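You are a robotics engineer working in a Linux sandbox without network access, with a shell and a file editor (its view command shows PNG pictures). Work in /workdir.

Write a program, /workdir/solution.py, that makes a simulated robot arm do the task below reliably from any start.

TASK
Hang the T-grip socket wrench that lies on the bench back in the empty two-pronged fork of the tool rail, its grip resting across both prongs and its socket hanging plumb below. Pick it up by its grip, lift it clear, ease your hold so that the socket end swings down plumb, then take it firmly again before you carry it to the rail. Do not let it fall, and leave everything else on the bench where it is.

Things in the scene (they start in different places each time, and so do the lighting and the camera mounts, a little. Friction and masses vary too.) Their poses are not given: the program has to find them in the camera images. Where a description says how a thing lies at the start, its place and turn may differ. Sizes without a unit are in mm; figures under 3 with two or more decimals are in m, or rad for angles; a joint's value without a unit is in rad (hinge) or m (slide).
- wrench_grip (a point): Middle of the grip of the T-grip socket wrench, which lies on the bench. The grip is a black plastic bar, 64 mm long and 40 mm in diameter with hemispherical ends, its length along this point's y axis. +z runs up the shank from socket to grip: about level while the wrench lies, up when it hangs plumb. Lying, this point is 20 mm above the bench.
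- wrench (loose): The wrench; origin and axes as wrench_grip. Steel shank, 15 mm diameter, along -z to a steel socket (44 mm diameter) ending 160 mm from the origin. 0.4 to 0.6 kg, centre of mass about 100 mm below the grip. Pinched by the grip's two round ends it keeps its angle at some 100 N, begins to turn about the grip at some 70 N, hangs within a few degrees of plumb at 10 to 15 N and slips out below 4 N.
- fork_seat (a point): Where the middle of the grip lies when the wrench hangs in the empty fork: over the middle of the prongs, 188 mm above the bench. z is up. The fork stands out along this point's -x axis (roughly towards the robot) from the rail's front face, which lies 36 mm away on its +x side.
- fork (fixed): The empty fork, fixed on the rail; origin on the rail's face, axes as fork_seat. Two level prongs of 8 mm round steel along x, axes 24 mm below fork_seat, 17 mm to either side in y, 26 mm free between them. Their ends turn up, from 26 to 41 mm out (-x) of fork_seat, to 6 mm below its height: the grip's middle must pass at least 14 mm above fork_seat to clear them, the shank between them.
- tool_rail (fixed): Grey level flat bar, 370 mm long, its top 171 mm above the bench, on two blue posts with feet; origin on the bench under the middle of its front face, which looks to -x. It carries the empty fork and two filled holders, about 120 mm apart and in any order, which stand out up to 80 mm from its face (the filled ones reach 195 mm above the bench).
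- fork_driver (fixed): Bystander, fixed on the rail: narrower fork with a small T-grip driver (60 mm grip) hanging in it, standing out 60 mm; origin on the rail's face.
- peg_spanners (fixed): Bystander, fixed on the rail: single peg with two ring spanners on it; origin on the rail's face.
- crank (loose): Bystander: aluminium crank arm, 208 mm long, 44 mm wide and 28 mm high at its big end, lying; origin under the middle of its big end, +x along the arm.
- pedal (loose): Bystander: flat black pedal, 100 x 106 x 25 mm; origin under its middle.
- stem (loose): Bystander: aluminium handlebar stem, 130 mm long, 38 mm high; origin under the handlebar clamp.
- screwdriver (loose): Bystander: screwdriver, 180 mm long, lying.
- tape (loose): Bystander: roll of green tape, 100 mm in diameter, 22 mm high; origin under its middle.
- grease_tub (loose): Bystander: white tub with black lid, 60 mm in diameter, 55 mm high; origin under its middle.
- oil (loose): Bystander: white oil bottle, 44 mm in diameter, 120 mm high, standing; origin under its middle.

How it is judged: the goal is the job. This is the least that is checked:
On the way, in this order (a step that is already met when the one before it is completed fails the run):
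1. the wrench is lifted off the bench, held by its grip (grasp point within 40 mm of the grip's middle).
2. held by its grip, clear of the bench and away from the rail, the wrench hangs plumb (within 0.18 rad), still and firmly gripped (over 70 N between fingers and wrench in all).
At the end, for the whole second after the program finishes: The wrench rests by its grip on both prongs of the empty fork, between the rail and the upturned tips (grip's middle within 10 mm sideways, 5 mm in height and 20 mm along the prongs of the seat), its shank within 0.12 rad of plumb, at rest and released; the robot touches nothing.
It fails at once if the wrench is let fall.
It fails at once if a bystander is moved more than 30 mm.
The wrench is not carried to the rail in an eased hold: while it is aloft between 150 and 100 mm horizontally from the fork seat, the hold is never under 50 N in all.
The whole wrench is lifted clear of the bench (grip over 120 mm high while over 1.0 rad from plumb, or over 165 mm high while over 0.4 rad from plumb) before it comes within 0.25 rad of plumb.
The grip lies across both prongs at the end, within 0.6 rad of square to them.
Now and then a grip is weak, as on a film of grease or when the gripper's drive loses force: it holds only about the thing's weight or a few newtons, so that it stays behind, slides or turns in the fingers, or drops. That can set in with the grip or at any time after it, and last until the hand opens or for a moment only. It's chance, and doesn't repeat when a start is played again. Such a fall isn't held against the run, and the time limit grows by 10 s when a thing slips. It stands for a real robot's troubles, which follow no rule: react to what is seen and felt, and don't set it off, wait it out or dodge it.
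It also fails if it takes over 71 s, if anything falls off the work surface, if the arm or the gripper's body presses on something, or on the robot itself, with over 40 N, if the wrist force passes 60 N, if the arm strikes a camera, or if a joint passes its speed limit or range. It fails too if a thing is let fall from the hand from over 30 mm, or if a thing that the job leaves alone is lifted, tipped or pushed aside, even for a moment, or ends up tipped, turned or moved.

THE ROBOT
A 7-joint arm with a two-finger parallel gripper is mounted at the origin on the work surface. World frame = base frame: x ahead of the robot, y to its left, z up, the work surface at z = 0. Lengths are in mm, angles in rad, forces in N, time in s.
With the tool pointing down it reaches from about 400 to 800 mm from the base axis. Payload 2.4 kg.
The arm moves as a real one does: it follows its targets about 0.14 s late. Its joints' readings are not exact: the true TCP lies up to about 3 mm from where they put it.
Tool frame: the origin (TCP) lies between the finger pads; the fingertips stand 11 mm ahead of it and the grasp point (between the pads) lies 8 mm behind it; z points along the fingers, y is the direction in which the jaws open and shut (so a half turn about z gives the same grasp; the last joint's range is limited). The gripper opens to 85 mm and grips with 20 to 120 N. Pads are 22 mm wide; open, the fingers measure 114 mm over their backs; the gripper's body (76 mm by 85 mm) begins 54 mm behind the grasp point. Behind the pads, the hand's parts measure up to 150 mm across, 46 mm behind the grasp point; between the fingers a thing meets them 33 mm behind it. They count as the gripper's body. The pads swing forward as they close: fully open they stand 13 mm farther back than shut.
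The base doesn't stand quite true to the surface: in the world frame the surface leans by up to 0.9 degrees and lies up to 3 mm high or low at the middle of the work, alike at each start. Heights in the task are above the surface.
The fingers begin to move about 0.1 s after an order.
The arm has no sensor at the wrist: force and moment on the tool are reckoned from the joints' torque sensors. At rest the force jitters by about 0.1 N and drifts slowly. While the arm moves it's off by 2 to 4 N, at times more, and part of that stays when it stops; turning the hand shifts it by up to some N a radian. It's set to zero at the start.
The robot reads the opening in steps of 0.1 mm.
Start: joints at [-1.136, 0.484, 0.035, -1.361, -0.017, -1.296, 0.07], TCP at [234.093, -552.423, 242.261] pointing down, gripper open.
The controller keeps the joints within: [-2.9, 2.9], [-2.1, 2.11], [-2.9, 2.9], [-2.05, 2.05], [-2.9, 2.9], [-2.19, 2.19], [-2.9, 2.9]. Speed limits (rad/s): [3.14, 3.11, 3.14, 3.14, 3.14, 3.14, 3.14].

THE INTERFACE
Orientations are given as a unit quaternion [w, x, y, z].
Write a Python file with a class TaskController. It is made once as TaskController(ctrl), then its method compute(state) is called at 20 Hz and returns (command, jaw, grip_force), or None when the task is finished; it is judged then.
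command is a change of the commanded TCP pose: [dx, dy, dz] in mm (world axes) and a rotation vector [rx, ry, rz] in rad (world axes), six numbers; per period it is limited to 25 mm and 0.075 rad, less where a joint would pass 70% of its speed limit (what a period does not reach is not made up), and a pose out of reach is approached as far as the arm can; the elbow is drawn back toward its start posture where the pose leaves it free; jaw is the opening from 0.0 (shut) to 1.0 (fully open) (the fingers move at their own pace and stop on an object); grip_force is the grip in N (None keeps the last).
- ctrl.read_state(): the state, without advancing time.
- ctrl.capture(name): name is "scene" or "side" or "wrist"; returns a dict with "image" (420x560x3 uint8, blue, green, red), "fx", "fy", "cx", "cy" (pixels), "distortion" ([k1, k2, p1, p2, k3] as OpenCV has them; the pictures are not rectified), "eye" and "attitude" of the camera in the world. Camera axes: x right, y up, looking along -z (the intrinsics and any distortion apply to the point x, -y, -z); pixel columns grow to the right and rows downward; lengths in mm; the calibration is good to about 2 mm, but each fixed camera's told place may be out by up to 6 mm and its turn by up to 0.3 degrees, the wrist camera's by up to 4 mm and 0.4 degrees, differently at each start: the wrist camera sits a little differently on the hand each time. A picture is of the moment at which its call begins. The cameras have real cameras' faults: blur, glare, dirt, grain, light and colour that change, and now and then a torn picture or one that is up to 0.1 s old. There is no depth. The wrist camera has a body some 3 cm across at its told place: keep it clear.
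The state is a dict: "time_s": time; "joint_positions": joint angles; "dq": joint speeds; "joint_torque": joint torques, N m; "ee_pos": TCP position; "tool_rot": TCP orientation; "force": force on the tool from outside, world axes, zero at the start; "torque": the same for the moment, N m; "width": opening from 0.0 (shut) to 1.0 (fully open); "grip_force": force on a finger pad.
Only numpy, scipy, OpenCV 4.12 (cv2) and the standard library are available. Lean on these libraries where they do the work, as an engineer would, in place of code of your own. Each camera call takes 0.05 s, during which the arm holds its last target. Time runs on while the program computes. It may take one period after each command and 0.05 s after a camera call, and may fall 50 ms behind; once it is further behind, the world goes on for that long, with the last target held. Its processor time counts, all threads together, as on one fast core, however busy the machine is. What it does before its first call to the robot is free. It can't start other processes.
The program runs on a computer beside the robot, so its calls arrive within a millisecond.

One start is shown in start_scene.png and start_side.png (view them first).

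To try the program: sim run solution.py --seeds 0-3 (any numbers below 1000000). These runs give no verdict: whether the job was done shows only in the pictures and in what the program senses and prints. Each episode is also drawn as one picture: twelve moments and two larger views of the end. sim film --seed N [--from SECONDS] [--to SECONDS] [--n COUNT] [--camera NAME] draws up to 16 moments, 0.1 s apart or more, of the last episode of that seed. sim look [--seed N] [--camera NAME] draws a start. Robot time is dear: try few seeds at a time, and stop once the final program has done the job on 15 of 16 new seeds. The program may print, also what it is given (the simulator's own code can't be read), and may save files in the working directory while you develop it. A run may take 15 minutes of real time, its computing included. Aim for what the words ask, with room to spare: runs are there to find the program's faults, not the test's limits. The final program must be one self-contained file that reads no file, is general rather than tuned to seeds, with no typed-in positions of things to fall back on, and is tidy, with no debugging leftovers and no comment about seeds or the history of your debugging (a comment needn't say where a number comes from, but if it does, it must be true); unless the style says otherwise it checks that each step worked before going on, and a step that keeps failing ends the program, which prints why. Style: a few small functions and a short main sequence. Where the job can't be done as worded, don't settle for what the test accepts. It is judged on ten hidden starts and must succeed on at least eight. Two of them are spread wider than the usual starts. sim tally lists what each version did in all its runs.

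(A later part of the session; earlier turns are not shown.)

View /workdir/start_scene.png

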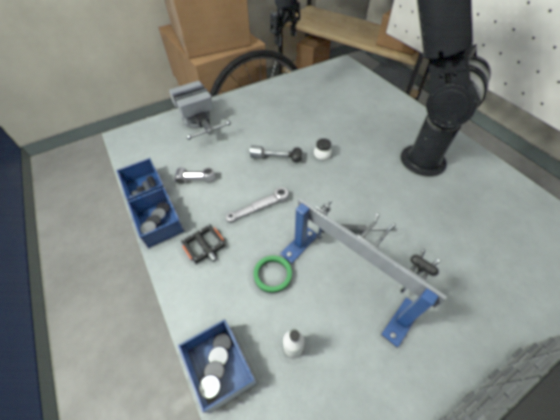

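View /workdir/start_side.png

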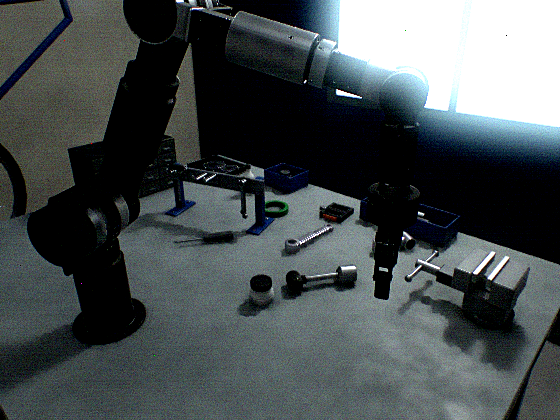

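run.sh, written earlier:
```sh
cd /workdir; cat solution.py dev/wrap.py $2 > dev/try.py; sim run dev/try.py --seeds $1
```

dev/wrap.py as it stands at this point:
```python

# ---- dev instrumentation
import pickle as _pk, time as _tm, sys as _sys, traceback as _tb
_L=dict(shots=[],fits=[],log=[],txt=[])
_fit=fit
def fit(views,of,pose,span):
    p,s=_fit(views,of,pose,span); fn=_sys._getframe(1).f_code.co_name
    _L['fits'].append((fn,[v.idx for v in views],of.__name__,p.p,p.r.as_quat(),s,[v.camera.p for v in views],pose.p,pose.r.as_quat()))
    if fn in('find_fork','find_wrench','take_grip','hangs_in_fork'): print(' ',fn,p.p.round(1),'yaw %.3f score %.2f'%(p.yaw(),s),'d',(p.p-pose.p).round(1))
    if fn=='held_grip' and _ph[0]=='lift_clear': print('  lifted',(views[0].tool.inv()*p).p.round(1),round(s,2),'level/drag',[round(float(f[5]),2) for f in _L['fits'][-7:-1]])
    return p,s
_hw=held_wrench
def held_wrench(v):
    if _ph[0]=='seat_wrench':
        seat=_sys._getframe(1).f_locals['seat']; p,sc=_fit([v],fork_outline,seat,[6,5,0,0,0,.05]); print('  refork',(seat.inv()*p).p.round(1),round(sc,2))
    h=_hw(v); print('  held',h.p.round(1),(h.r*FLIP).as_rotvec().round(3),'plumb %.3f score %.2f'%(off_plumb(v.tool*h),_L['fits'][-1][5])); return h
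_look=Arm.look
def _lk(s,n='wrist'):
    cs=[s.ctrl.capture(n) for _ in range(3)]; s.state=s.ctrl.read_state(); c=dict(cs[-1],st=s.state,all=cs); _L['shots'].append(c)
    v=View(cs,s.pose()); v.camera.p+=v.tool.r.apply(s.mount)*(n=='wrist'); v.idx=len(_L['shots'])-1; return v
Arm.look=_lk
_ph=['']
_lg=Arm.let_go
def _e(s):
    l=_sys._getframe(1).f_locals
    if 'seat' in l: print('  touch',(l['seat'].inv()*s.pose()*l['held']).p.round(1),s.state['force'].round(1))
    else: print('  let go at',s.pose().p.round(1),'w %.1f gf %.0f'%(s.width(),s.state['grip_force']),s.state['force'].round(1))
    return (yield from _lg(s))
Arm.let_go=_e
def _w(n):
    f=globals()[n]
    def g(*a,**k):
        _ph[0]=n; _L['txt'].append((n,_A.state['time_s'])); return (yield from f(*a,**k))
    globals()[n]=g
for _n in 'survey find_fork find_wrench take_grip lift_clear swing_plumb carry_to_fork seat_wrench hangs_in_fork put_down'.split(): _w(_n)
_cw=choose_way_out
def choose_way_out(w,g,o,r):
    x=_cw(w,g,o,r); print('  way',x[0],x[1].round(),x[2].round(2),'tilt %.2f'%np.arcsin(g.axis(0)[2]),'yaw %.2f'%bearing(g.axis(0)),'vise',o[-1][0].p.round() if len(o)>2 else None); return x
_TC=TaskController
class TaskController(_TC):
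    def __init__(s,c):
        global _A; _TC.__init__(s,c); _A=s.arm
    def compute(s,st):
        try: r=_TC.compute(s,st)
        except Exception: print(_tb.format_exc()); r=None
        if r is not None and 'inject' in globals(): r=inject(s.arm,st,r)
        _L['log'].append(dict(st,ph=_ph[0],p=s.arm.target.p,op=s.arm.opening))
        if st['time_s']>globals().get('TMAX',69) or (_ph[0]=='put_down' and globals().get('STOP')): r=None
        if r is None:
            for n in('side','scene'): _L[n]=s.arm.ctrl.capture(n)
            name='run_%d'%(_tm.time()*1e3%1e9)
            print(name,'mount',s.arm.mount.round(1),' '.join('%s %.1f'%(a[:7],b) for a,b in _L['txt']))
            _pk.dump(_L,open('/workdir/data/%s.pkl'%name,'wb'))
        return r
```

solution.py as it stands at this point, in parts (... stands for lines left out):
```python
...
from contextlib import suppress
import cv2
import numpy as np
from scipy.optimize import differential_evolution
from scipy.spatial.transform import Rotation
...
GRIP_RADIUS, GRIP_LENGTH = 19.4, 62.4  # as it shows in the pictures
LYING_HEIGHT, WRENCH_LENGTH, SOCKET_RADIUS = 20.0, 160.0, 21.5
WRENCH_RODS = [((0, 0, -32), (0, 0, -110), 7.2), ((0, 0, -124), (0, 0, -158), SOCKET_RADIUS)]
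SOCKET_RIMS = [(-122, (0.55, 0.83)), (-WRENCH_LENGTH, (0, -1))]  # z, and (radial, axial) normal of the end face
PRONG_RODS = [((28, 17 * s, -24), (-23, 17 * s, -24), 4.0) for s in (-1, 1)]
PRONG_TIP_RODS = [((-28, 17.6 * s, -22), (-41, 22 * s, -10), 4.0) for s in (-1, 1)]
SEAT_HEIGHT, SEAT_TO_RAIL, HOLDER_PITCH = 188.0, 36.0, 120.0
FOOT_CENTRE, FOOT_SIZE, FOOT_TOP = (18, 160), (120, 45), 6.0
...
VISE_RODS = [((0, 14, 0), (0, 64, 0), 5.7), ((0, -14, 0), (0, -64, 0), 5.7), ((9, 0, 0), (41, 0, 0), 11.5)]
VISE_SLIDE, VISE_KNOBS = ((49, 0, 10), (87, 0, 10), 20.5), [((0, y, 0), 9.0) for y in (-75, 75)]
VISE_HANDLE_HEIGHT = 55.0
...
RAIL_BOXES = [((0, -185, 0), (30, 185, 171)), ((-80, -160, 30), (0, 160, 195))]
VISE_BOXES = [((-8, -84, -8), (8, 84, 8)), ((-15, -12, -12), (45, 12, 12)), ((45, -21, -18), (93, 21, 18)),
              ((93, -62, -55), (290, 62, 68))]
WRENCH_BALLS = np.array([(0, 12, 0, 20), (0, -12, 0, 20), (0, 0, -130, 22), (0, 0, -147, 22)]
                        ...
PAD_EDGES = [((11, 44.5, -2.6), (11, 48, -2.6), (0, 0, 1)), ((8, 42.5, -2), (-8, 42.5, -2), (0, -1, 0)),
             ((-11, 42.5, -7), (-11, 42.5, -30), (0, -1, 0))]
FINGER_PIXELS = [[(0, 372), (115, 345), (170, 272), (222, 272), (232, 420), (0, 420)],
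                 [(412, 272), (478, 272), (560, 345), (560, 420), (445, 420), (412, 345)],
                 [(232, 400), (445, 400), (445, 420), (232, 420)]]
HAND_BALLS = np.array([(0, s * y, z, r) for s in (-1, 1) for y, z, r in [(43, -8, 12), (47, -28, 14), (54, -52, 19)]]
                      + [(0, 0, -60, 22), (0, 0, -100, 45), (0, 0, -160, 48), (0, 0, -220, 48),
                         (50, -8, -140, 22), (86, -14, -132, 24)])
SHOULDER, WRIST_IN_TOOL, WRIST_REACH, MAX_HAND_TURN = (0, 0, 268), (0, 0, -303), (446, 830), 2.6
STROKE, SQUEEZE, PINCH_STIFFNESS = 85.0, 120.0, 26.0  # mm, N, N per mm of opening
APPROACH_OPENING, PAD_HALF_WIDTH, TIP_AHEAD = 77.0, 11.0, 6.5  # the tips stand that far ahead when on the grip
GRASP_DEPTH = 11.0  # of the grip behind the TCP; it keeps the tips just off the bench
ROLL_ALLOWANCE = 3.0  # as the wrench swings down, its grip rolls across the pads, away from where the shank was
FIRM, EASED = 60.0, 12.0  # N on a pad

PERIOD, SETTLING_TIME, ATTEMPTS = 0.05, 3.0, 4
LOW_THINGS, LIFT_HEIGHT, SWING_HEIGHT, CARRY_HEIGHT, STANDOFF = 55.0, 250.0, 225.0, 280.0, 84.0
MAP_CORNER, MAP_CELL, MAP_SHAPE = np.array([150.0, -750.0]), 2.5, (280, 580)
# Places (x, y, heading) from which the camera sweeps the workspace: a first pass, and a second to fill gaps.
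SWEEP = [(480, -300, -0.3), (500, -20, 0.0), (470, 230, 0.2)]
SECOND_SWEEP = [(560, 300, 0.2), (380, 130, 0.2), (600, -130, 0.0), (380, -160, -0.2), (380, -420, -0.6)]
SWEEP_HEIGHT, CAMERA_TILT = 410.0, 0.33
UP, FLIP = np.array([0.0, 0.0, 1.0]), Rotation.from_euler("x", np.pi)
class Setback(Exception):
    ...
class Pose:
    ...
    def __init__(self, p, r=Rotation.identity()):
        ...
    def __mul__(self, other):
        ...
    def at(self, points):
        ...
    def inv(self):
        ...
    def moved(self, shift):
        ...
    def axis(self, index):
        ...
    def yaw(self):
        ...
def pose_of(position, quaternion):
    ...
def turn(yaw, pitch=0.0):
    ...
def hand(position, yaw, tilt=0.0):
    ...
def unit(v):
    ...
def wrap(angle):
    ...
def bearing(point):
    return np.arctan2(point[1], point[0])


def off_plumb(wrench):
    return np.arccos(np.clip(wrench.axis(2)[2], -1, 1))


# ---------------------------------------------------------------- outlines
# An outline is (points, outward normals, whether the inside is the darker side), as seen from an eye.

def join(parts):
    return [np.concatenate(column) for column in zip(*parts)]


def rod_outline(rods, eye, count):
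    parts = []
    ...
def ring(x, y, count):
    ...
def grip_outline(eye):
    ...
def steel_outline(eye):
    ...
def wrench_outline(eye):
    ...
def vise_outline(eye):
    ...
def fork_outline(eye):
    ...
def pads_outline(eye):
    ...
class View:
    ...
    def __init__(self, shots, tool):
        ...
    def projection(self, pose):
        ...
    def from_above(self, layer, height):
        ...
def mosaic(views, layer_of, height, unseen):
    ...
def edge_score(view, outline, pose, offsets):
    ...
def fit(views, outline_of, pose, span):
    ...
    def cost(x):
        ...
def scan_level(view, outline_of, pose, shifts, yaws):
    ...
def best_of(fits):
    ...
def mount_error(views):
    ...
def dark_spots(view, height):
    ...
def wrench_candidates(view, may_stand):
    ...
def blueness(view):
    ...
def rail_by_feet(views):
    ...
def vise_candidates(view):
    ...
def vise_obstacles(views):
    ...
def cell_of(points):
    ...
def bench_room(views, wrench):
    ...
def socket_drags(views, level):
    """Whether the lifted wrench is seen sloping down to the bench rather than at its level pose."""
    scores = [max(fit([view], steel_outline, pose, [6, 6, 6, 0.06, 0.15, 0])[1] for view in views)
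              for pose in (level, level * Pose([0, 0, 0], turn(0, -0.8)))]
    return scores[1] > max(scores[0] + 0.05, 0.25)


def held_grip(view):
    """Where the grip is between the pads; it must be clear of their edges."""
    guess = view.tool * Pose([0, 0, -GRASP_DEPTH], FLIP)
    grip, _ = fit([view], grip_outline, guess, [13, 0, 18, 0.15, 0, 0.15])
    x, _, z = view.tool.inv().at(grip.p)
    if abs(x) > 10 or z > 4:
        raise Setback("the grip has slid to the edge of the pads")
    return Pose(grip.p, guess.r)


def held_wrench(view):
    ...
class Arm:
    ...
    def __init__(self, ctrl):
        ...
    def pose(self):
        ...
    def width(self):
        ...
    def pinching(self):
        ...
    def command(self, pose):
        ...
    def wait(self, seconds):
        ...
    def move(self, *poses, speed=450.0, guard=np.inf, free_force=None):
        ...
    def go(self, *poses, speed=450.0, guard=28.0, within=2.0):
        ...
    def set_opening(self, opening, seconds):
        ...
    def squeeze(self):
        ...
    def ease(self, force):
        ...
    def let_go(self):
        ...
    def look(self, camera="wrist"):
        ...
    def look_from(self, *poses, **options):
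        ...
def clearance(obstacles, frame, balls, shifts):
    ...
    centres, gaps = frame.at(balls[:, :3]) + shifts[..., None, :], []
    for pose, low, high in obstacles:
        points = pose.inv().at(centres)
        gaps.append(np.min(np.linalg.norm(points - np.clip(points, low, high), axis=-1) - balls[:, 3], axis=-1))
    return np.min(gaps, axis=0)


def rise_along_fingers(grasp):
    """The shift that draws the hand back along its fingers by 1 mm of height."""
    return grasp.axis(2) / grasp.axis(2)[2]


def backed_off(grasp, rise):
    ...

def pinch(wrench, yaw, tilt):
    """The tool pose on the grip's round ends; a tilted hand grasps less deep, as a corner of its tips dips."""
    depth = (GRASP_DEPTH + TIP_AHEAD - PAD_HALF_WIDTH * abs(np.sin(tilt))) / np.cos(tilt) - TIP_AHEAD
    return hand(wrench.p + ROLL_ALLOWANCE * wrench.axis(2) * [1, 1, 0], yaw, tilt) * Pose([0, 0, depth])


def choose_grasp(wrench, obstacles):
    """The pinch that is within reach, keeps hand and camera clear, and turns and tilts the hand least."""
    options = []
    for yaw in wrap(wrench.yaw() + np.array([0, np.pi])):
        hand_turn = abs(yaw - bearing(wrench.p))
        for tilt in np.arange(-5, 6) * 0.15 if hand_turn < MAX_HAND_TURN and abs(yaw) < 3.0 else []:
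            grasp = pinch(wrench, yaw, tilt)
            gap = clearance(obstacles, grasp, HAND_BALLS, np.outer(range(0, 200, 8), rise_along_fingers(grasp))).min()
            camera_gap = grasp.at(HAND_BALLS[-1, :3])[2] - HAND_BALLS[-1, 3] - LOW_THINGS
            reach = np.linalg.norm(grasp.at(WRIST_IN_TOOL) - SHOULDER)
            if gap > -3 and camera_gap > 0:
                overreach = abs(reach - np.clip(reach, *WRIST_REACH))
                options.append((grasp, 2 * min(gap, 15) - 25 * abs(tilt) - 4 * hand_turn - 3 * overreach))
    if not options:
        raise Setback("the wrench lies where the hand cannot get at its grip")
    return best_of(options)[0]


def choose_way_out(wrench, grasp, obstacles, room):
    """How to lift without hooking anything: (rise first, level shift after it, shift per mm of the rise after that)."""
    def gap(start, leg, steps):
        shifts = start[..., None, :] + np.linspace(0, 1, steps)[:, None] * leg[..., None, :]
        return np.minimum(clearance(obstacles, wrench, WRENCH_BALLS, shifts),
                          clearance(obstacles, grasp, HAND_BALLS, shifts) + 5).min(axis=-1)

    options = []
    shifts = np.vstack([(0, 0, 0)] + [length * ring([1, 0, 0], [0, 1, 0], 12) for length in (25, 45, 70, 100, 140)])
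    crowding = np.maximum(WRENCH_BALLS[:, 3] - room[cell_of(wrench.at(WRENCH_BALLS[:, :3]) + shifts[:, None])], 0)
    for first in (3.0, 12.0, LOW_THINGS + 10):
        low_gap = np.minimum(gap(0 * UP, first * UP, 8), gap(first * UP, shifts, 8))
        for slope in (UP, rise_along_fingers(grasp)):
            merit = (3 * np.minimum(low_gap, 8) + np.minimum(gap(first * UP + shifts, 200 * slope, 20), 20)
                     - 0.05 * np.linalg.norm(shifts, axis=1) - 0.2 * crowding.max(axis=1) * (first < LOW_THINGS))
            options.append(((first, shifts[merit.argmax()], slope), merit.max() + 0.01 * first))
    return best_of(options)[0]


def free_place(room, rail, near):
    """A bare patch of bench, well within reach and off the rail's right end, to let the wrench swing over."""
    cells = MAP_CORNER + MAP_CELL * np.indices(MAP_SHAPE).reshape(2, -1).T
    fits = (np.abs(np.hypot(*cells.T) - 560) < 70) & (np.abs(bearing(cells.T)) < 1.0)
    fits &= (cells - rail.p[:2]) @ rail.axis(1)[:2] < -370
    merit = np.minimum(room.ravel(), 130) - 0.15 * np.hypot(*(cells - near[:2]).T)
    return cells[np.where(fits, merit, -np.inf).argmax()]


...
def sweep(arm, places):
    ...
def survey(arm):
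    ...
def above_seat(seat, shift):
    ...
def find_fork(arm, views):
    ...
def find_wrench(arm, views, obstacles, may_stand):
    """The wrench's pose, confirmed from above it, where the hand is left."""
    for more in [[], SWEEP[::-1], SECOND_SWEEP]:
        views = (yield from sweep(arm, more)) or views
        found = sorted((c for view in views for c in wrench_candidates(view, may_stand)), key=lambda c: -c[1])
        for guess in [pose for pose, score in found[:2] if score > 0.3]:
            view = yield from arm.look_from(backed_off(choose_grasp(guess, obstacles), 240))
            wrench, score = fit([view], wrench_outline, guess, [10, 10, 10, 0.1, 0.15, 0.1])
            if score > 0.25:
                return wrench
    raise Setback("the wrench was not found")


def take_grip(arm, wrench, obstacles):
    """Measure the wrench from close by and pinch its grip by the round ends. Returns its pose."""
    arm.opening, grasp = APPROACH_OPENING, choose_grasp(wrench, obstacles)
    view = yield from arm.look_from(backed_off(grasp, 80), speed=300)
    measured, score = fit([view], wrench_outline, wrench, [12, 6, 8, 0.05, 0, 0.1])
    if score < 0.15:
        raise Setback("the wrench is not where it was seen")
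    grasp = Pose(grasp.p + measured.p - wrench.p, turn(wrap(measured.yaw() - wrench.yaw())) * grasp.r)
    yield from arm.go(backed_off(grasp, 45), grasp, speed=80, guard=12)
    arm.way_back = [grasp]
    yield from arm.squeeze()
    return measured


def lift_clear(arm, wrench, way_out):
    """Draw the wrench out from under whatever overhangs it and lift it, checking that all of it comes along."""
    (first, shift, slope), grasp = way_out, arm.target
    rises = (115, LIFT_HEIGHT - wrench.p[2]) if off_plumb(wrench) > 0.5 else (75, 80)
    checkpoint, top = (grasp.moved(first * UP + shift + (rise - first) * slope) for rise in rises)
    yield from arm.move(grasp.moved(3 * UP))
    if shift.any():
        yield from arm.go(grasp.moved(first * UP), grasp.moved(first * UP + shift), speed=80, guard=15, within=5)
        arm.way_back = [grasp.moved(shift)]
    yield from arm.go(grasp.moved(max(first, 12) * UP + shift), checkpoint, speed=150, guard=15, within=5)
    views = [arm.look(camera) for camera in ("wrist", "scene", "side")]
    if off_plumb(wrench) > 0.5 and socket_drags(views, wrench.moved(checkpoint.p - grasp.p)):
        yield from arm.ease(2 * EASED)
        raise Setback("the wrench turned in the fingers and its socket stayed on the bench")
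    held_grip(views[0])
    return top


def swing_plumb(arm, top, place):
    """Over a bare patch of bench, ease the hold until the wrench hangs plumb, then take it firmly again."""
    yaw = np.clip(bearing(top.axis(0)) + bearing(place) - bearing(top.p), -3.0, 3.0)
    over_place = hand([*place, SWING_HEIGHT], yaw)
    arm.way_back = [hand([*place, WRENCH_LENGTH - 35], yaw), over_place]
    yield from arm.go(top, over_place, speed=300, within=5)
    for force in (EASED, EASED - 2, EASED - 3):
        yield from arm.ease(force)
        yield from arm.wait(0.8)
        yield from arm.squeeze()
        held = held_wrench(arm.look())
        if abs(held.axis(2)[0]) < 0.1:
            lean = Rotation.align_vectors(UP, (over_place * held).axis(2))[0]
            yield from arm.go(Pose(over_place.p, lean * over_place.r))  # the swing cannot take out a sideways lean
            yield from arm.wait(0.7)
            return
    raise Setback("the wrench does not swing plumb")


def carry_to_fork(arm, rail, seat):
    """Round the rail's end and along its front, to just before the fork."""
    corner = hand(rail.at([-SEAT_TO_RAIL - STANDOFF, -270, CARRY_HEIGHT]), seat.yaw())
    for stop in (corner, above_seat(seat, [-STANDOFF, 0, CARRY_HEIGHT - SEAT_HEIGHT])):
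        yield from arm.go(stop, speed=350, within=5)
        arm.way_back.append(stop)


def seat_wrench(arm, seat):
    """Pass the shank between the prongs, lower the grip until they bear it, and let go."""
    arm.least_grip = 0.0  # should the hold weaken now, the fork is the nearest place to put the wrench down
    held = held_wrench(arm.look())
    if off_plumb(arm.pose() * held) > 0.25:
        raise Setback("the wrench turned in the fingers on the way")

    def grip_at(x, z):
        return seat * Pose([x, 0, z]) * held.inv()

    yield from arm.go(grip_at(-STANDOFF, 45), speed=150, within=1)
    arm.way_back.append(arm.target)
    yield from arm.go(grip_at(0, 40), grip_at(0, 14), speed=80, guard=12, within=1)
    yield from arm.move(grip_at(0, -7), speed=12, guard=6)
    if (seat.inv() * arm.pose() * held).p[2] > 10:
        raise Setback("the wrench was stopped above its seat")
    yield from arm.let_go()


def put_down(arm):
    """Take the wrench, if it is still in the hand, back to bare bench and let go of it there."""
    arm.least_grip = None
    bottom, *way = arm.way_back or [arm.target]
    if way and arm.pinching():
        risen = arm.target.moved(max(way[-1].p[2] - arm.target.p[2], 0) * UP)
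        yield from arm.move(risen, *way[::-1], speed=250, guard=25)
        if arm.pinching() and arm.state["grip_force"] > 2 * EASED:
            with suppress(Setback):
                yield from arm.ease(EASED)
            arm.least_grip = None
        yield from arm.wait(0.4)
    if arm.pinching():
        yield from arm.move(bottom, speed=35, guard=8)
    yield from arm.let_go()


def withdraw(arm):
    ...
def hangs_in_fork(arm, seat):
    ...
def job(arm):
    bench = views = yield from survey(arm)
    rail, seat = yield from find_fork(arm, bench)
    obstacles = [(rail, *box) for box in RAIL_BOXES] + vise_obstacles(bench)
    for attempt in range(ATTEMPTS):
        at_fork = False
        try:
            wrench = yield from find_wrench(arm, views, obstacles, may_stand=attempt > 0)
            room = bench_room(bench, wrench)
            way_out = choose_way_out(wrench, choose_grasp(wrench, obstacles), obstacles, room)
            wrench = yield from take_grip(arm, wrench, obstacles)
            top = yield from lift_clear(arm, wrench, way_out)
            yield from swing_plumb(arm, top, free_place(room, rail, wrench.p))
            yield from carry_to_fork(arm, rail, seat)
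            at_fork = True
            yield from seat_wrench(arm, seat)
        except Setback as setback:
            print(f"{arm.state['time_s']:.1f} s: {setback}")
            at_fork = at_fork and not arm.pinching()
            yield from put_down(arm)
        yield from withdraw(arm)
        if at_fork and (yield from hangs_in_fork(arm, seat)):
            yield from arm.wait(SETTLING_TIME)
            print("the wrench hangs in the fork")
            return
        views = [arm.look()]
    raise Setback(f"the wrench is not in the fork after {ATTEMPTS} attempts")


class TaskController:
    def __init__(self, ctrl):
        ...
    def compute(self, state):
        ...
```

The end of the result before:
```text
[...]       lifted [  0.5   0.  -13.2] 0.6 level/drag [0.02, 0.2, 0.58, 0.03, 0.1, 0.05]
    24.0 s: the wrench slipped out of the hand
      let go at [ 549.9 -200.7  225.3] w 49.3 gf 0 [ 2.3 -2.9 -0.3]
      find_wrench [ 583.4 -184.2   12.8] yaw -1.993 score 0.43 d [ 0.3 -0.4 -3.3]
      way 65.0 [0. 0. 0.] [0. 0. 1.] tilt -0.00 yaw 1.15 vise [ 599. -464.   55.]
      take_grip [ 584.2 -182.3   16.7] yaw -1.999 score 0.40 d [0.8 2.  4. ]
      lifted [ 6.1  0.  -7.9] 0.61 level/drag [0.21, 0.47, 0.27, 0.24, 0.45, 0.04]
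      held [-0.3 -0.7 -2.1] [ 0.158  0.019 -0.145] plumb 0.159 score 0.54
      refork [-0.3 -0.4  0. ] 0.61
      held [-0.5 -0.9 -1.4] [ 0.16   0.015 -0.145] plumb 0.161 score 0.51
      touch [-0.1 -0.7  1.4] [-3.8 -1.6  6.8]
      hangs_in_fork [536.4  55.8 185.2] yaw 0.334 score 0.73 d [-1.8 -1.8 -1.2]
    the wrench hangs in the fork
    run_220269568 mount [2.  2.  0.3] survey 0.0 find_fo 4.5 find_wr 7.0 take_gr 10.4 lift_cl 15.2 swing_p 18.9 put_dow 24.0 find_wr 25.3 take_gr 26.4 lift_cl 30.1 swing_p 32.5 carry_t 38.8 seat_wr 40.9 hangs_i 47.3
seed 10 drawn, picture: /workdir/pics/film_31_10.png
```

```bash
cd /workdir; python3 - <<'E'
s=open('solution.py').read()
def rep(a,b):
    global s
    assert s.count(a)==1,a
    s=s.replace(a,b)
def span(a,b,new):
    global s
    i=s.index(a); j=s.index(b,i); s=s[:i]+new+s[j:]
span("    scores = [max(fit(","def held_grip",'''    scores = [np.mean([fit([view], steel_outline, pose, [6, 6, 6, 0.06, 0.15, 0])[1] for view in views])
              for pose in (level, level * Pose([0, 0, 0], turn(0, -0.8)))]
    return scores[1] > scores[0] + 0.04


''')
rep('''def rise_along_fingers''','''def overreach(tool, shifts):
    """How far the wrist would be outside its reach, for each shift of the tool."""
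    reach = np.linalg.norm(tool.at(WRIST_IN_TOOL) + shifts - SHOULDER, axis=-1)
    return np.abs(reach - np.clip(reach, *WRIST_REACH))


def rise_along_fingers''')
span("            reach = np.linalg.norm(grasp","    if not options",'''            if gap > -3 and camera_gap > 0:
                options.append((grasp, 2 * min(gap, 15) - 25 * abs(tilt) - 4 * hand_turn - 3 * overreach(grasp, 0)))
''')
span("def choose_way_out","def free_place",'''def too_steep(grasp, wrench):
    """From a steep grasp the swing would roll the grip off the pads, the sooner if the hand leans over the shank."""
    return not -0.35 < grasp.axis(2)[:2] @ wrench.axis(2)[:2] < 0.2


def choose_way_out(wrench, grasp, obstacles, room):
    """How to get the wrench away without hooking anything: (a rise, then a level shift).

    The shift ends where it can be lifted straight up or, from a steep grasp, laid down and grasped upright.
    """
    def gap(tool, start, leg, steps):
        path = start[..., None, :] + np.linspace(0, 1, steps)[:, None] * leg[..., None, :]
        return np.minimum(clearance(obstacles, wrench, WRENCH_BALLS, path),
                          clearance(obstacles, tool, HAND_BALLS, path) + 5).min(axis=-1)

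    def crowding(share):
        balls = np.vstack([WRENCH_BALLS, [(0, y, 0, 12) for y in (-45, 45)]])
        free = room[cell_of(wrench.at(balls[:, :3]) + share * shifts[:, None])]
        return np.maximum(balls[:, 3] + 10 - free, 0).max(axis=1)

    shifts = np.vstack([(0, 0, 0)] + [r * ring([1, 0, 0], [0, 1, 0], 16) for r in (25, 45, 70, 100, 140, 190, 250)])
    regrasp, options = too_steep(grasp, wrench), []
    lifter = pinch(wrench, bearing(grasp.axis(0)), 0) if regrasp else grasp
    for rise in (3.0, 12.0, LOW_THINGS + 10):
        start = shifts + (0 if regrasp else rise) * UP
        merit = (3 * np.minimum(np.minimum(gap(grasp, 0 * UP, rise * UP, 8), gap(grasp, rise * UP, shifts, 12)), 8)
                 + np.minimum(gap(lifter, start, 200 * UP, 16), 20) - 0.04 * np.linalg.norm(shifts, axis=1)
                 - 3 * (overreach(grasp, start) + overreach(lifter, start)) - regrasp * crowding(1)
                 - (rise < LOW_THINGS) * 0.3 * np.maximum.reduce([crowding(share) for share in (0.35, 0.7, 1)]))
        options.append(((rise, shifts[merit.argmax()]), merit.max() + 0.01 * rise))
    return best_of(options)[0]


''')
span("def take_grip","    views = [arm.look(camera)",'''def take_grip(arm, wrench, grasp):
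    """Measure the wrench from close by and pinch its grip by the round ends, as deep as the bench allows."""
    arm.opening = APPROACH_OPENING
    view = yield from arm.look_from(backed_off(grasp, 80), speed=300)
    measured, score = fit([view], wrench_outline, wrench, [12, 6, 8, 0.05, 0, 0.1])
    if score < 0.15:
        raise Setback("the wrench is not where it was seen")
    grasp = Pose(grasp.p + measured.p - wrench.p, turn(wrap(measured.yaw() - wrench.yaw())) * grasp.r)
    yield from arm.go(backed_off(grasp, 45), grasp.moved(2 * UP), speed=80, guard=12)
    if lying(wrench):
        touched = yield from arm.move(grasp.moved(-14 * UP), speed=18, guard=7)
        if touched:
            grasp = grasp.moved(min(arm.pose().p[2] + RISE_AFTER_TOUCH - grasp.p[2], 4) * UP)
    yield from arm.move(grasp)
    arm.way_back = [grasp]
    yield from arm.squeeze()
    return measured


def draw_out(arm, rise, shift):
    """Raise the held wrench a little and shift it out from under whatever overhangs it."""
    grasp = arm.target
    yield from arm.move(grasp.moved(3 * UP))
    if shift.any():
        yield from arm.go(grasp.moved(rise * UP), grasp.moved(rise * UP + shift), speed=40 + 2 * rise, guard=15)
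        arm.way_back = [grasp.moved(shift)]


def pick_up(arm, wrench, obstacles, room):
    """Take the wrench by its grip and draw it into the open; returns its pose in the tool frame.

    Where only a steep grasp gets at it, it is laid down there and taken again with the hand upright.
    """
    for _ in range(3):
        grasp = choose_grasp(wrench, obstacles)
        rise, shift = choose_way_out(wrench, grasp, obstacles, room)
        wrench = yield from take_grip(arm, wrench, grasp)
        held = arm.target.inv() * wrench
        yield from draw_out(arm, rise, shift)
        if not too_steep(grasp, wrench):
            return held
        yield from arm.move(arm.way_back[0].moved(8 * UP), speed=120, guard=15)
        yield from put_down(arm)
        yield from arm.move(backed_off(arm.target, 80), speed=200)
        wrench = wrench.moved(shift)
    raise Setback("there is no room to grasp the wrench upright")


def lift_clear(arm, held):
    """Lift the wrench, and check that all of it came along and that the grip has not slid."""
    level = lying(arm.target * held)
    checkpoint = arm.way_back[0].moved((115 if level else 75) * UP)
    yield from arm.go(checkpoint, speed=150, guard=15, within=5)
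''')
span("    if off_plumb(wrench) > 0.5 and socket","        yield from arm.ease(2",'''    if level and socket_drags(views, checkpoint * held):
''')
rep("    held_grip(views[0])\n    return top\n","    held_grip(views[0])\n")
rep("def swing_plumb(arm, top, place)","def swing_plumb(arm, place)")
rep('''    yaw = np.clip(bearing(top.axis(0))''','''    top = Pose([*arm.target.p[:2], LIFT_HEIGHT], arm.target.r)
    yaw = np.clip(bearing(top.axis(0))''')
span("            way_out = choose","            yield from carry_to",'''            held = yield from pick_up(arm, wrench, obstacles, room)
            yield from lift_clear(arm, held)
            yield from swing_plumb(arm, free_place(room, rail, arm.target.p))
''')
rep('''

# ---------------------------------------------------------------- outlines''','''

def lying(wrench):
    return off_plumb(wrench) > 0.5


# ---------------------------------------------------------------- outlines''')
rep("ROLL_ALLOWANCE = 3.0","RISE_AFTER_TOUCH = 6.5  # the tips swing about 5 forward as they shut from the approach opening\nROLL_ALLOWANCE = 3.0")
open('solution.py','w').write(s)
s=open('dev/wrap.py').read()
rep("x[1].round(),x[2].round(2),","x[1].round(),")
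s=s.replace("def _w(n)","""_sq0=Arm.squeeze
def _sq1(s):
    l=_sys._getframe(1).f_locals
    if 'measured' in l: print('  depth vs vision %.1f'%(l['measured'].p[2]-s.target.p[2]),l.get('touched'))
    return (yield from _sq0(s))
Arm.squeeze=_sq1
def _w(n)""")
open('dev/wrap.py','w').write(s)
E
for s in 6 10 0; do bash dev/run.sh $s | grep -v "^1 run"; done
```

```text
seed 6: ran (51.61 s, 1.76 s of it while the program computed)
  peaks (forces smoothed over 0.04 s; joint_speed as a share of its limit): {'wrist_N': 25.48, 'joint_speed': 0.69}
  printed:
      find_fork [603.8 128.  186.3] yaw 0.144 score 0.57 d [ 0.1  1.  -1.7]
      find_wrench [ 564.1 -419.6   17.2] yaw -0.895 score 0.54 d [ 1.7 -0.4  0. ]
      way 3.0 [-39.  58.   0.] tilt 0.75 yaw -0.90 vise [ 598. -464.   55.]
      take_grip [ 565.2 -419.    14.4] yaw -0.889 score 0.36 d [ 1.1  0.7 -2.8]
      depth vs vision 8.5 True
      let go at [ 530.9 -367.4    8.5] w 59.6 gf 129 [-0.8 -4.  -1.3]
      way 65.0 [0. 0. 0.] tilt 0.00 yaw -0.89 vise [ 598. -464.   55.]
      take_grip [ 524.7 -361.2   12.4] yaw -0.893 score 0.32 d [-1.7 -0.4 -2.1]
      depth vs vision 11.0 True
      lifted [ -1.7  -0.  -12.7] 0.46 level/drag [0.02, 0.53, 0.66, 0.16, 0.14, 0.1]
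      held [ 0.3  0.2 -6.5] [0.015 0.005 0.055] plumb 0.015 score 0.48
      refork [-0.6 -0.5  0. ] 0.61
      held [ 2.5 -0.6 -9. ] [ 0.007 -0.009  0.086] plumb 0.009 score 0.36
      touch [0.4 0.4 3.1] [-7.4 -1.9  4.8]
      hangs_in_fork [602.4 128.1 188. ] yaw 0.228 score 0.69 d [-1.4  0.   1.7]
    the wrench hangs in the fork
    run_220563668 mount [ 0.  -1.9  4.4] survey 0.0 find_fo 4.5 find_wr 7.1 take_gr 10.4 put_dow 20.1 take_gr 21.9 lift_cl 27.4 swing_p 29.4 carry_t 36.3 seat_wr 39.2 hangs_i 46.3
seed 6 drawn, picture: /workdir/pics/film_32_6.png
seed 10: ran (55.35 s, 1.65 s of it while the program computed)
  peaks (forces smoothed over 0.04 s; joint_speed as a share of its limit): {'wrist_N': 25.77, 'joint_speed': 0.68}
  printed:
      find_fork [538.3  57.5 186.3] yaw 0.317 score 0.67 d [-0.8  0.4 -1.7]
      find_wrench [426.1  34.4  19.4] yaw 1.533 score 0.61 d [-3.4  0.7  2.7]
      way 65.0 [ 106. -158.    0.] tilt 0.75 yaw 1.53 vise [ 599. -464.   55.]
      take_grip [427.7  36.6  16.2] yaw 1.532 score 0.41 d [ 1.6  2.3 -3.2]
      depth vs vision 5.2 True
      let go at [ 533.7 -114.2   13.4] w 59.5 gf 129 [ 2.7 -1.  -3.6]
      way 65.0 [0. 0. 0.] tilt -0.00 yaw -1.61 vise [ 599. -464.   55.]
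      take_grip [ 533.2 -124.7   16.8] yaw 1.535 score 0.39 d [-0.  -3.4  0.7]
      depth vs vision 12.9 True
      lifted [ 1.4 -0.  -9.6] 0.52 level/drag [0.23, 0.26, 0.55, 0.26, 0.21, 0.02]
      held [-1.3 -0.1 -4.7] [-0.015  0.013  0.008] plumb 0.019 score 0.51
      refork [-0.5 -0.2  0. ] 0.6
      held [-0.4 -0.4 -6.6] [-0.015  0.009  0.003] plumb 0.016 score 0.53
      touch [ 0.6 -0.1  1.2] [-1.8 -2.9  5.2]
      hangs_in_fork [538.1  56.5 185.9] yaw 0.328 score 0.71 d [-0.2 -1.  -0.4]
    the wrench hangs in the fork
    run_220761492 mount [2.  2.  0.3] survey 0.0 find_fo 4.5 find_wr 7.1 take_gr 10.5 put_dow 20.3 take_gr 22.0 lift_cl 30.4 swing_p 32.3 carry_t 39.2 seat_wr 42.7 hangs_i 50.0
seed 10 drawn, picture: /workdir/pics/film_33_10.png
seed 0: ran (49.19 s, 1.69 s of it while the program computed)
  peaks (forces smoothed over 0.04 s; joint_speed as a share of its limit): {'wrist_N': 16.38, 'joint_speed': 0.63}
  printed:
      find_fork [461.  112.8 183.8] yaw -0.001 score 0.57 d [ 1.6 -0.5 -4.2]
      find_wrench [566.1   2.   14.1] yaw 1.095 score 0.53 d [-3.  -2.  -1.9]
      way 65.0 [ 56. -83.   0.] tilt 0.30 yaw 1.10 vise [ 600. -465.   55.]
      take_grip [567.2   2.1  16.3] yaw 1.078 score 0.30 d [1.1 0.1 2.2]
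      depth vs vision 9.5 True
      let go at [625.8 -76.    9.9] w 59.5 gf 130 [-7.8 -9.9 -4.5]
      way 65.0 [0. 0. 0.] tilt 0.00 yaw 1.08 vise [ 600. -465.   55.]
      take_grip [623.1 -80.   16.5] yaw 1.095 score 0.32 d [0.3 1.  0.2]
      depth vs vision 12.4 True
      lifted [  1.    0.  -14.5] 0.52 level/drag [0.02, 0.19, 0.42, 0.19, 0.26, 0.06]
      held [ 2.7 -0.9 -4.4] [-0.007 -0.029 -0.061] plumb 0.029 score 0.47
      refork [-0.1 -0.5  0. ] 0.58
      held [ 4.3 -1.  -6.3] [-0.007 -0.035  0.043] plumb 0.035 score 0.51
      touch [0.2 0.  6.2] [-10.9  -3.2   5.6]
      hangs_in_fork [459.1 111.4 187.3] yaw 0.091 score 0.66 d [-1.8 -1.3  3.5]
    the wrench hangs in the fork
    run_220941498 mount [ 2.2 -2.   2.9] survey 0.0 find_fo 4.5 find_wr 7.1 take_gr 9.2 put_dow 17.5 take_gr 19.0 lift_cl 24.3 swing_p 26.2 carry_t 35.0 seat_wr 37.8 hangs_i 43.9
seed 0 drawn, picture: /workdir/pics/film_34_0.png
```

```bash
cd /workdir; python3 - <<'E'
s=open('solution.py').read()
def rep(a,b):
    global s
    assert s.count(a)==1,a
    s=s.replace(a,b)
rep("def choose_grasp(wrench, obstacles):","def choose_grasp(wrench, obstacles, tool):")
rep("                options.append((grasp, 2 * min(gap, 15) - 25 * abs(tilt) - 4 * hand_turn - 3 * overreach(grasp, 0)))",
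"                effort = 25 * abs(tilt) + 2 * hand_turn + 4 * abs(yaw - bearing(tool.axis(0)))\n                options.append((grasp, 2 * min(gap, 15) - 3 * overreach(grasp, 0) - effort))")
rep("choose_grasp(guess, obstacles)","choose_grasp(guess, obstacles, arm.target)")
rep("grasp = choose_grasp(wrench, obstacles)","grasp = choose_grasp(wrench, obstacles, arm.target)")
open('solution.py','w').write(s)
E
cat > dev/f1.py <<'E'
_lc=lift_clear;_k=[0]
def lift_clear(arm,held):
    if not _k[0]: _k[0]=1; yield from arm.ease(22)
    return (yield from _lc(arm,held))
E
cat > dev/f2.py <<'E'
_k=[0]
def inject(arm,st,r):
    if _k[0]==0 and _ph[0]=='carry_to_fork' and st['time_s']>_L['txt'][-1][1]+2.2: _k[0]=1
    if _k[0]==1:
        if arm.opening>70: _k[0]=2
        else: return r[0],max(r[1],62.1/85),r[2]
    return r
E
bash dev/run.sh 7 dev/f1.py; bash dev/run.sh 9 dev/f2.py
```

```text
seed 7: ran (58.88 s, 1.98 s of it while the program computed)
  peaks (forces smoothed over 0.04 s; joint_speed as a share of its limit): {'wrist_N': 15.38, 'joint_speed': 0.35}
  printed:
      find_fork [587.9 287.  188. ] yaw 0.094 score 0.58 d [-0.9  1.  -0. ]
      find_wrench [ 694.1 -143.2   14.4] yaw -0.544 score 0.59 d [ 0.3  3.3 -1.7]
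      way 65.0 [0. 0. 0.] tilt 0.00 yaw -0.54 vise [ 597. -464.   55.]
      take_grip [ 694.6 -143.3   14.4] yaw -0.546 score 0.41 d [ 0.5 -0.1  0. ]
      depth vs vision 11.4 True
    19.3 s: the wrench turned in the fingers and its socket stayed on the bench
      let go at [ 696.9 -144.4    2.6] w 62.5 gf 21 [-2.1  1.5  3.3]
      find_wrench [ 694.7 -144.5   15.8] yaw -0.554 score 0.59 d [-0.7  0.4 -3.8]
      way 65.0 [0. 0. 0.] tilt -0.00 yaw -0.55 vise [ 597. -464.   55.]
      take_grip [ 695.7 -143.9   15.8] yaw -0.556 score 0.40 d [ 1.   0.6 -0. ]
      depth vs vision 12.8 True
      lifted [ -0.6  -0.  -14.2] 0.49 level/drag [0.02, 0.39, 0.45, 0.25, 0.16, 0.12]
      held [ 0.8 -0.4 -7.4] [ 0.004 -0.031 -0.009] plumb 0.032 score 0.50
      refork [ 0.4 -0.4  0. ] 0.64
      held [ 2.  -1.  -8.8] [-0.    -0.036  0.037] plumb 0.037 score 0.44
      touch [0.4 0.1 2.4] [-6.6  0.5  5.5]
      hangs_in_fork [586.4 285.7 187.2] yaw 0.139 score 0.67 d [-1.5 -1.3 -0.7]
    the wrench hangs in the fork
    run_221192040 mount [-0.   0.4  3. ] survey 0.0 find_fo 4.5 find_wr 7.0 take_gr 9.4 lift_cl 17.4 put_dow 19.3 find_wr 26.9 take_gr 27.9 lift_cl 33.6 swing_p 35.5 carry_t 43.1 seat_wr 46.4 hangs_i 53.6
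seed 7 drawn, picture: /workdir/pics/film_35_7.png
1 run
seed 9: ran (63.09 s, 1.39 s of it while the program computed)
  peaks (forces smoothed over 0.04 s; joint_speed as a share of its limit): {'wrist_N': 21.69, 'joint_speed': 0.27}
  printed:
      find_fork [575.8 129.6 185.8] yaw 0.073 score 0.57 d [-2.3  1.1 -2.2]
      find_wrench [ 486.1 -105.5   18.2] yaw 2.318 score 0.42 d [-2.3 -0.6  1.3]
      way 65.0 [0. 0. 0.] tilt 0.00 yaw -0.82 vise [ 600. -468.   55.]
      take_grip [ 486.4 -104.8   18.9] yaw 2.322 score 0.36 d [0.2 0.7 0.7]
      depth vs vision 14.6 True
      lifted [  4.7   0.  -13.9] 0.47 level/drag [0.21, 0.28, 0.36, 0.2, 0.08, 0.11]
      held [ 1.8 -0.4 -8.5] [-0.002 -0.012  0.046] plumb 0.011 score 0.52
    25.5 s: the hold went weak
      let go at [ 503.1 -183.2  148.6] w 62.8 gf 14 [-1.4  2.2 16.7]
      find_wrench [ 503.3 -185.1  160.8] yaw 2.160 score 0.39 d [-1.2 -0.2 -1.7]
      way 65.0 [0. 0. 0.] tilt 0.00 yaw -0.98 vise [ 600. -468.   55.]
      take_grip [ 503.6 -183.8  159.1] yaw 2.123 score 0.45 d [ 0.3  1.4 -1.7]
      depth vs vision 11.0 None
      lifted [ 0.6  0.  -8.1] 0.52 level/drag [0.52, 0.27, 0.47, 0.1, 0.39, 0.45]
      held [ 0.3 -0.7 -7.5] [-0.007 -0.013 -0.041] plumb 0.014 score 0.48
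      refork [ 0.1 -1.3  0. ] 0.49
      held [ 0.4 -0.6 -8.3] [-0.004 -0.008 -0.066] plumb 0.009 score 0.40
      touch [0.2 0.  3.6] [-3.1  2.9  3.3]
      hangs_in_fork [574.3 128.9 187.9] yaw 0.070 score 0.65 d [-1.5 -0.7  2.2]
    the wrench hangs in the fork
    run_221379839 mount [ 0.  -2.4  2.4] survey 0.0 find_fo 4.5 find_wr 6.8 take_gr 8.5 lift_cl 14.3 swing_p 16.2 carry_t 23.1 put_dow 25.5 find_wr 33.9 take_gr 34.9 lift_cl 39.7 swing_p 41.2 carry_t 48.3 seat_wr 51.4 hangs_i 57.8
seed 9 drawn, picture: /workdir/pics/film_36_9.png
1 run
```

```bash
cd /workdir; python3 - <<'E'
s=open('solution.py').read()
def rep(a,b):
    global s
    assert s.count(a)==1,a
    s=s.replace(a,b)
rep("0.05, 3.0, 4","0.05, 2.0, 4")
rep("280.0, 84.0","280.0, 82.0")
rep("grip_at(-STANDOFF, 45)","grip_at(-STANDOFF, 72)")
rep("grip_at(0, 40), grip_at(0, 14), speed=80","grip_at(0, 45), grip_at(0, 13), speed=90")
rep("arm.wait(0.7)","arm.wait(1.0)")
rep('''    if arm.pinching():
        yield from arm.move(bottom, speed=35, guard=8)
''','''    for rise, speed in ((45, 120), (0, 35)):
        if arm.pinching() and arm.target.p[2] > bottom.p[2] + rise:
            if (yield from arm.move(bottom.moved(rise * UP), speed=speed, guard=9)):
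                break
''')
open('solution.py','w').write(s)
E
bash dev/run.sh 100-107 | grep -v drawn
```

```text
seed 100: ran (36.2 s, 1.25 s of it while the program computed)
  peaks (forces smoothed over 0.04 s; joint_speed as a share of its limit): {'wrist_N': 16.46, 'joint_speed': 0.28}
  printed:
      find_fork [475.5 168.  186.9] yaw 0.010 score 0.63 d [-2.5  0.9 -1.1]
      find_wrench [ 577.8 -107.7   17.3] yaw 2.128 score 0.44 d [0.2 1.2 0.2]
      way 65.0 [0. 0. 0.] tilt -0.00 yaw -1.01 vise [ 598. -465.   55.]
      take_grip [ 578.8 -107.7   18.8] yaw 2.132 score 0.37 d [1.  0.  1.4]
      depth vs vision 14.9 True
      lifted [  1.8   0.  -10.2] 0.49 level/drag [0.22, 0.3, 0.39, 0.22, 0.03, 0.11]
      held [-1.2  0.3 -4.5] [-0.08   0.008  0.114] plumb 0.080 score 0.49
      refork [ 0.5 -1.1  0. ] 0.62
      held [ 0.6  0.2 -7.2] [-0.077 -0.004  0.021] plumb 0.077 score 0.51
      touch [0.2 0.  2.9] [2.4 3.8 7. ]
      hangs_in_fork [473.7 167.4 187.2] yaw -0.023 score 0.73 d [-1.8 -0.6  0.3]
    the wrench hangs in the fork
    run_221559612 mount [ 2.4 -0.   2.5] survey 0.0 find_fo 4.5 find_wr 6.8 take_gr 8.9 lift_cl 14.7 swing_p 16.6 carry_t 23.4 seat_wr 25.8 hangs_i 31.9
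seed 101: ran (38.13 s, 1.38 s of it while the program computed)
  peaks (forces smoothed over 0.04 s; joint_speed as a share of its limit): {'wrist_N': 19.84, 'joint_speed': 0.48}
  printed:
      find_fork [587.2 214.5 187.7] yaw 0.240 score 0.64 d [-0.8 -0.6 -0.3]
      find_wrench [ 482.4 -239.6   16.5] yaw 0.865 score 0.65 d [ 0.7  0.3 -0.1]
      way 65.0 [0. 0. 0.] tilt 0.00 yaw 0.87 vise [ 598. -464.   55.]
      take_grip [ 483.2 -237.7   16.9] yaw 0.867 score 0.38 d [0.8 1.9 0.4]
      depth vs vision 13.7 True
      lifted [ -1.9   0.  -10.9] 0.51 level/drag [0.02, 0.05, 0.52, 0.17, 0.13, 0.28]
      held [ 1.2 -0.1 -4.2] [ 0.005 -0.01  -0.004] plumb 0.010 score 0.52
      refork [ 0.4 -0.8  0. ] 0.61
      held [ 0.9  0.  -4.4] [ 0.005 -0.007 -0.034] plumb 0.007 score 0.50
      touch [ 0.  -0.  -0.6] [-5.1 -3.2  1.6]
      hangs_in_fork [587.4 214.3 188. ] yaw 0.237 score 0.72 d [ 0.2 -0.3  0.3]
    the wrench hangs in the fork
    run_221556350 mount [ 1.3 -0.9  3.4] survey 0.0 find_fo 4.5 find_wr 6.9 take_gr 9.1 lift_cl 14.9 swing_p 16.8 carry_t 24.2 seat_wr 27.4 hangs_i 33.8
seed 102: ran (38.37 s, 1.37 s of it while the program computed)
  peaks (forces smoothed over 0.04 s; joint_speed as a share of its limit): {'wrist_N': 13.14, 'joint_speed': 0.28}
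  printed:
      find_fork [477.  137.1 185.2] yaw 0.130 score 0.53 d [ 0.   0.3 -2.8]
      find_wrench [ 596.3 -330.1   17. ] yaw 0.150 score 0.49 d [ 2.   0.2 -0.2]
      way 65.0 [0. 0. 0.] tilt -0.00 yaw 0.15 vise [ 599. -466.   55.]
      take_grip [ 596.2 -328.2   15.7] yaw 0.156 score 0.35 d [-0.1  1.9 -1.3]
      depth vs vision 13.9 True
      lifted [ -1.1   0.  -13. ] 0.44 level/drag [0.02, 0.41, 0.31, 0.13, 0.0, 0.03]
      held [ 4.5  0.2 -7.4] [ 0.018 -0.031 -0.068] plumb 0.035 score 0.34
      refork [ 0.8 -0.4  0. ] 0.59
      held [ 4.8  0.4 -8.2] [ 0.019 -0.037 -0.041] plumb 0.042 score 0.37
      touch [ 0.5 -0.2  6.6] [-1.  -1.1  5.9]
      hangs_in_fork [475.4 135.6 189.4] yaw 0.107 score 0.61 d [-1.6 -1.5  4.2]
    the wrench hangs in the fork
    run_221563408 mount [-1.2 -0.1 -2.2] survey 0.0 find_fo 4.5 find_wr 6.9 take_gr 9.3 lift_cl 15.2 swing_p 17.1 carry_t 25.1 seat_wr 28.3 hangs_i 34.1
seed 103: ran (29.13 s, 2.03 s of it while the program computed)
  peaks (forces smoothed over 0.04 s; joint_speed as a share of its limit): {'wrist_N': 1.53, 'joint_speed': 0.33}
  printed:
      find_fork [550.   78.6 186.2] yaw 0.338 score 0.60 d [-0.8  0.9 -1.8]
    7.0 s: the wrench lies where the hand cannot get at its grip
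      let go at [519.3  30.  243.8] w 84.9 gf 0 [-1.4  3.  -1.2]
    12.9 s: the wrench lies where the hand cannot get at its grip
      let go at [ 481.1 -299.3  411.6] w 84.9 gf 0 [-0.5  1.5 -1.6]
    19.5 s: the wrench lies where the hand cannot get at its grip
      let go at [ 481.  -299.4  411.5] w 84.9 gf 0 [-1.7  2.  -0.5]
    26.1 s: the wrench lies where the hand cannot get at its grip
      let go at [ 481.  -299.4  411.4] w 84.9 gf 0 [-1.8  2.8 -0.2]
    giving up: the wrench is not in the fork after 4 attempts
    run_221557082 mount [ 1.6 -2.3  1.8] survey 0.0 find_fo 4.5 find_wr 7.0 put_dow 7.0 find_wr 8.8 put_dow 12.9 find_wr 14.4 put_dow 19.5 find_wr 21.0 put_dow 26.1
seed 104: ran (38.07 s, 1.67 s of it while the program computed)
  peaks (forces smoothed over 0.04 s; joint_speed as a share of its limit): {'wrist_N': 12.75, 'joint_speed': 0.43}
  printed:
      find_fork [518.9  84.5 184.1] yaw 0.054 score 0.63 d [-0.5  0.2 -3.9]
      find_wrench [690.6  -5.8  24.1] yaw 0.427 score 0.58 d [0.8 3.6 8. ]
      way 65.0 [0. 0. 0.] tilt 0.00 yaw 0.43 vise [ 599. -465.   55.]
      take_grip [689.8  -4.3  20.4] yaw 0.428 score 0.39 d [-0.8  1.5 -3.7]
      depth vs vision 15.9 True
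      lifted [ -2.5   0.  -15.1] 0.61 level/drag [0.02, 0.4, 0.41, 0.13, 0.01, 0.1]
      held [-0.3 -0.1 -5.6] [-0.004 -0.021  0.009] plumb 0.022 score 0.54
      refork [ 0.7 -1.3  0. ] 0.63
      held [ 0.2 -0.4 -6.6] [-0.007 -0.026  0.028] plumb 0.030 score 0.48
      touch [0.2 0.  3.8] [-3.8  2.4  6.1]
      hangs_in_fork [518.5  84.2 189.8] yaw 0.107 score 0.78 d [-0.3 -0.3  5.7]
    the wrench hangs in the fork
    run_221708352 mount [1.7 0.5 3. ] survey 0.0 find_fo 4.5 find_wr 7.1 take_gr 8.9 lift_cl 15.5 swing_p 17.4 carry_t 25.1 seat_wr 27.1 hangs_i 33.8
seed 105: ran (41.98 s, 1.57 s of it while the program computed)
  peaks (forces smoothed over 0.04 s; joint_speed as a share of its limit): {'wrist_N': 18.38, 'joint_speed': 0.32}
  printed:
      find_fork [434.9 283.7 187.4] yaw 0.207 score 0.57 d [-1.3  2.  -0.6]
      find_wrench [ 571.  -151.3    9.4] yaw 1.642 score 0.48 d [-1.3  1.2 -6.8]
      way 65.0 [0. 0. 0.] tilt 0.00 yaw -1.50 vise [ 600. -464.   55.]
      take_grip [ 571.4 -151.6   15.7] yaw 1.645 score 0.42 d [ 0.5 -0.3  6.4]
      depth vs vision 12.2 True
      lifted [  3.4   0.  -10.3] 0.52 level/drag [0.23, 0.17, 0.41, 0.24, 0.22, 0.06]
      held [ 0.4 -0.3 -6.3] [0.041 0.013 0.015] plumb 0.043 score 0.50
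      refork [ 0.3 -0.1  0. ] 0.53
      held [ 0.8 -1.  -6.4] [ 0.034  0.013 -0.048] plumb 0.037 score 0.45
      touch [0.1 0.1 2.6] [-4.8 -3.4  4.2]
      hangs_in_fork [433.9 282.5 188.6] yaw 0.235 score 0.71 d [-1.  -1.2  1.2]
    the wrench hangs in the fork
    run_221710784 mount [-1.1 -3.9  2.6] survey 0.0 find_fo 4.5 find_wr 7.0 take_gr 9.8 lift_cl 15.4 swing_p 17.4 carry_t 25.4 seat_wr 30.1 hangs_i 37.6
seed 106: ran (41.7 s, 1.55 s of it while the program computed)
  peaks (forces smoothed over 0.04 s; joint_speed as a share of its limit): {'wrist_N': 19.26, 'joint_speed': 0.23}
  printed:
      find_fork [639.4   4.6 185.7] yaw 0.182 score 0.60 d [ 0.2  1.4 -2.3]
      find_wrench [ 471.9 -318.6   13.3] yaw 2.045 score 0.47 d [-0.9 -2.  -2.7]
      way 3.0 [-14.  69.   0.] tilt 0.00 yaw -1.10 vise [ 599. -466.   55.]
      take_grip [ 472.2 -318.8   16.5] yaw 2.045 score 0.39 d [ 0.3 -0.1  3.1]
      depth vs vision 14.3 True
      lifted [  4.6   0.  -13.3] 0.45 level/drag [0.22, 0.25, 0.43, 0.23, 0.16, 0.06]
      held [ 2.2 -1.  -8.8] [-0.    -0.008  0.03 ] plumb 0.007 score 0.54
      refork [-0.1 -1.5  0. ] 0.57
      held [-0.9  0.1 -6. ] [0.009 0.007 0.036] plumb 0.011 score 0.48
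      touch [ 0.2 -0.3  0. ] [-5.7 -2.   6.3]
      hangs_in_fork [639.3   3.2 185.1] yaw 0.243 score 0.70 d [-0.1 -1.4 -0.6]
    the wrench hangs in the fork
    run_221714707 mount [-0.4 -0.9  2.8] survey 0.0 find_fo 4.5 find_wr 7.3 take_gr 9.7 lift_cl 18.1 swing_p 20.0 carry_t 27.8 seat_wr 30.9 hangs_i 37.4
seed 107: ran (39.53 s, 1.38 s of it while the program computed)
  peaks (forces smoothed over 0.04 s; joint_speed as a share of its limit): {'wrist_N': 15.28, 'joint_speed': 0.33}
  printed:
      find_fork [487.3 313.6 189. ] yaw 0.294 score 0.63 d [-2.6  0.8  1. ]
      find_wrench [ 610.6 -348.3   12.6] yaw 0.604 score 0.62 d [-0.6  1.3 -3.6]
      way 65.0 [21. 14.  0.] tilt 0.00 yaw 0.60 vise [ 601. -465.   55.]
      take_grip [ 610.5 -349.6   11.5] yaw 0.598 score 0.36 d [-0.  -1.3 -1.1]
      depth vs vision 9.9 True
      lifted [  1.    0.  -13.4] 0.49 level/drag [0.03, 0.22, 0.51, 0.16, -0.01, 0.05]
      held [ 4.6 -1.  -7.7] [ 0.001 -0.029  0.026] plumb 0.028 score 0.52
      refork [ 0.8 -0.4  0. ] 0.51
      held [ 1.8 -0.  -4.3] [ 0.002 -0.017 -0.02 ] plumb 0.015 score 0.49
      touch [ 0.2 -0.1 -1. ] [0.5 4.5 4. ]
      hangs_in_fork [487.9 312.4 189.9] yaw 0.301 score 0.70 d [ 0.6 -1.1  0.9]
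    the wrench hangs in the fork
    run_221709548 mount [-0.  -1.6  0.1] survey 0.0 find_fo 4.5 find_wr 6.9 take_gr 10.0 lift_cl 16.7 swing_p 18.0 carry_t 25.3 seat_wr 28.8 hangs_i 35.2
8 run
```

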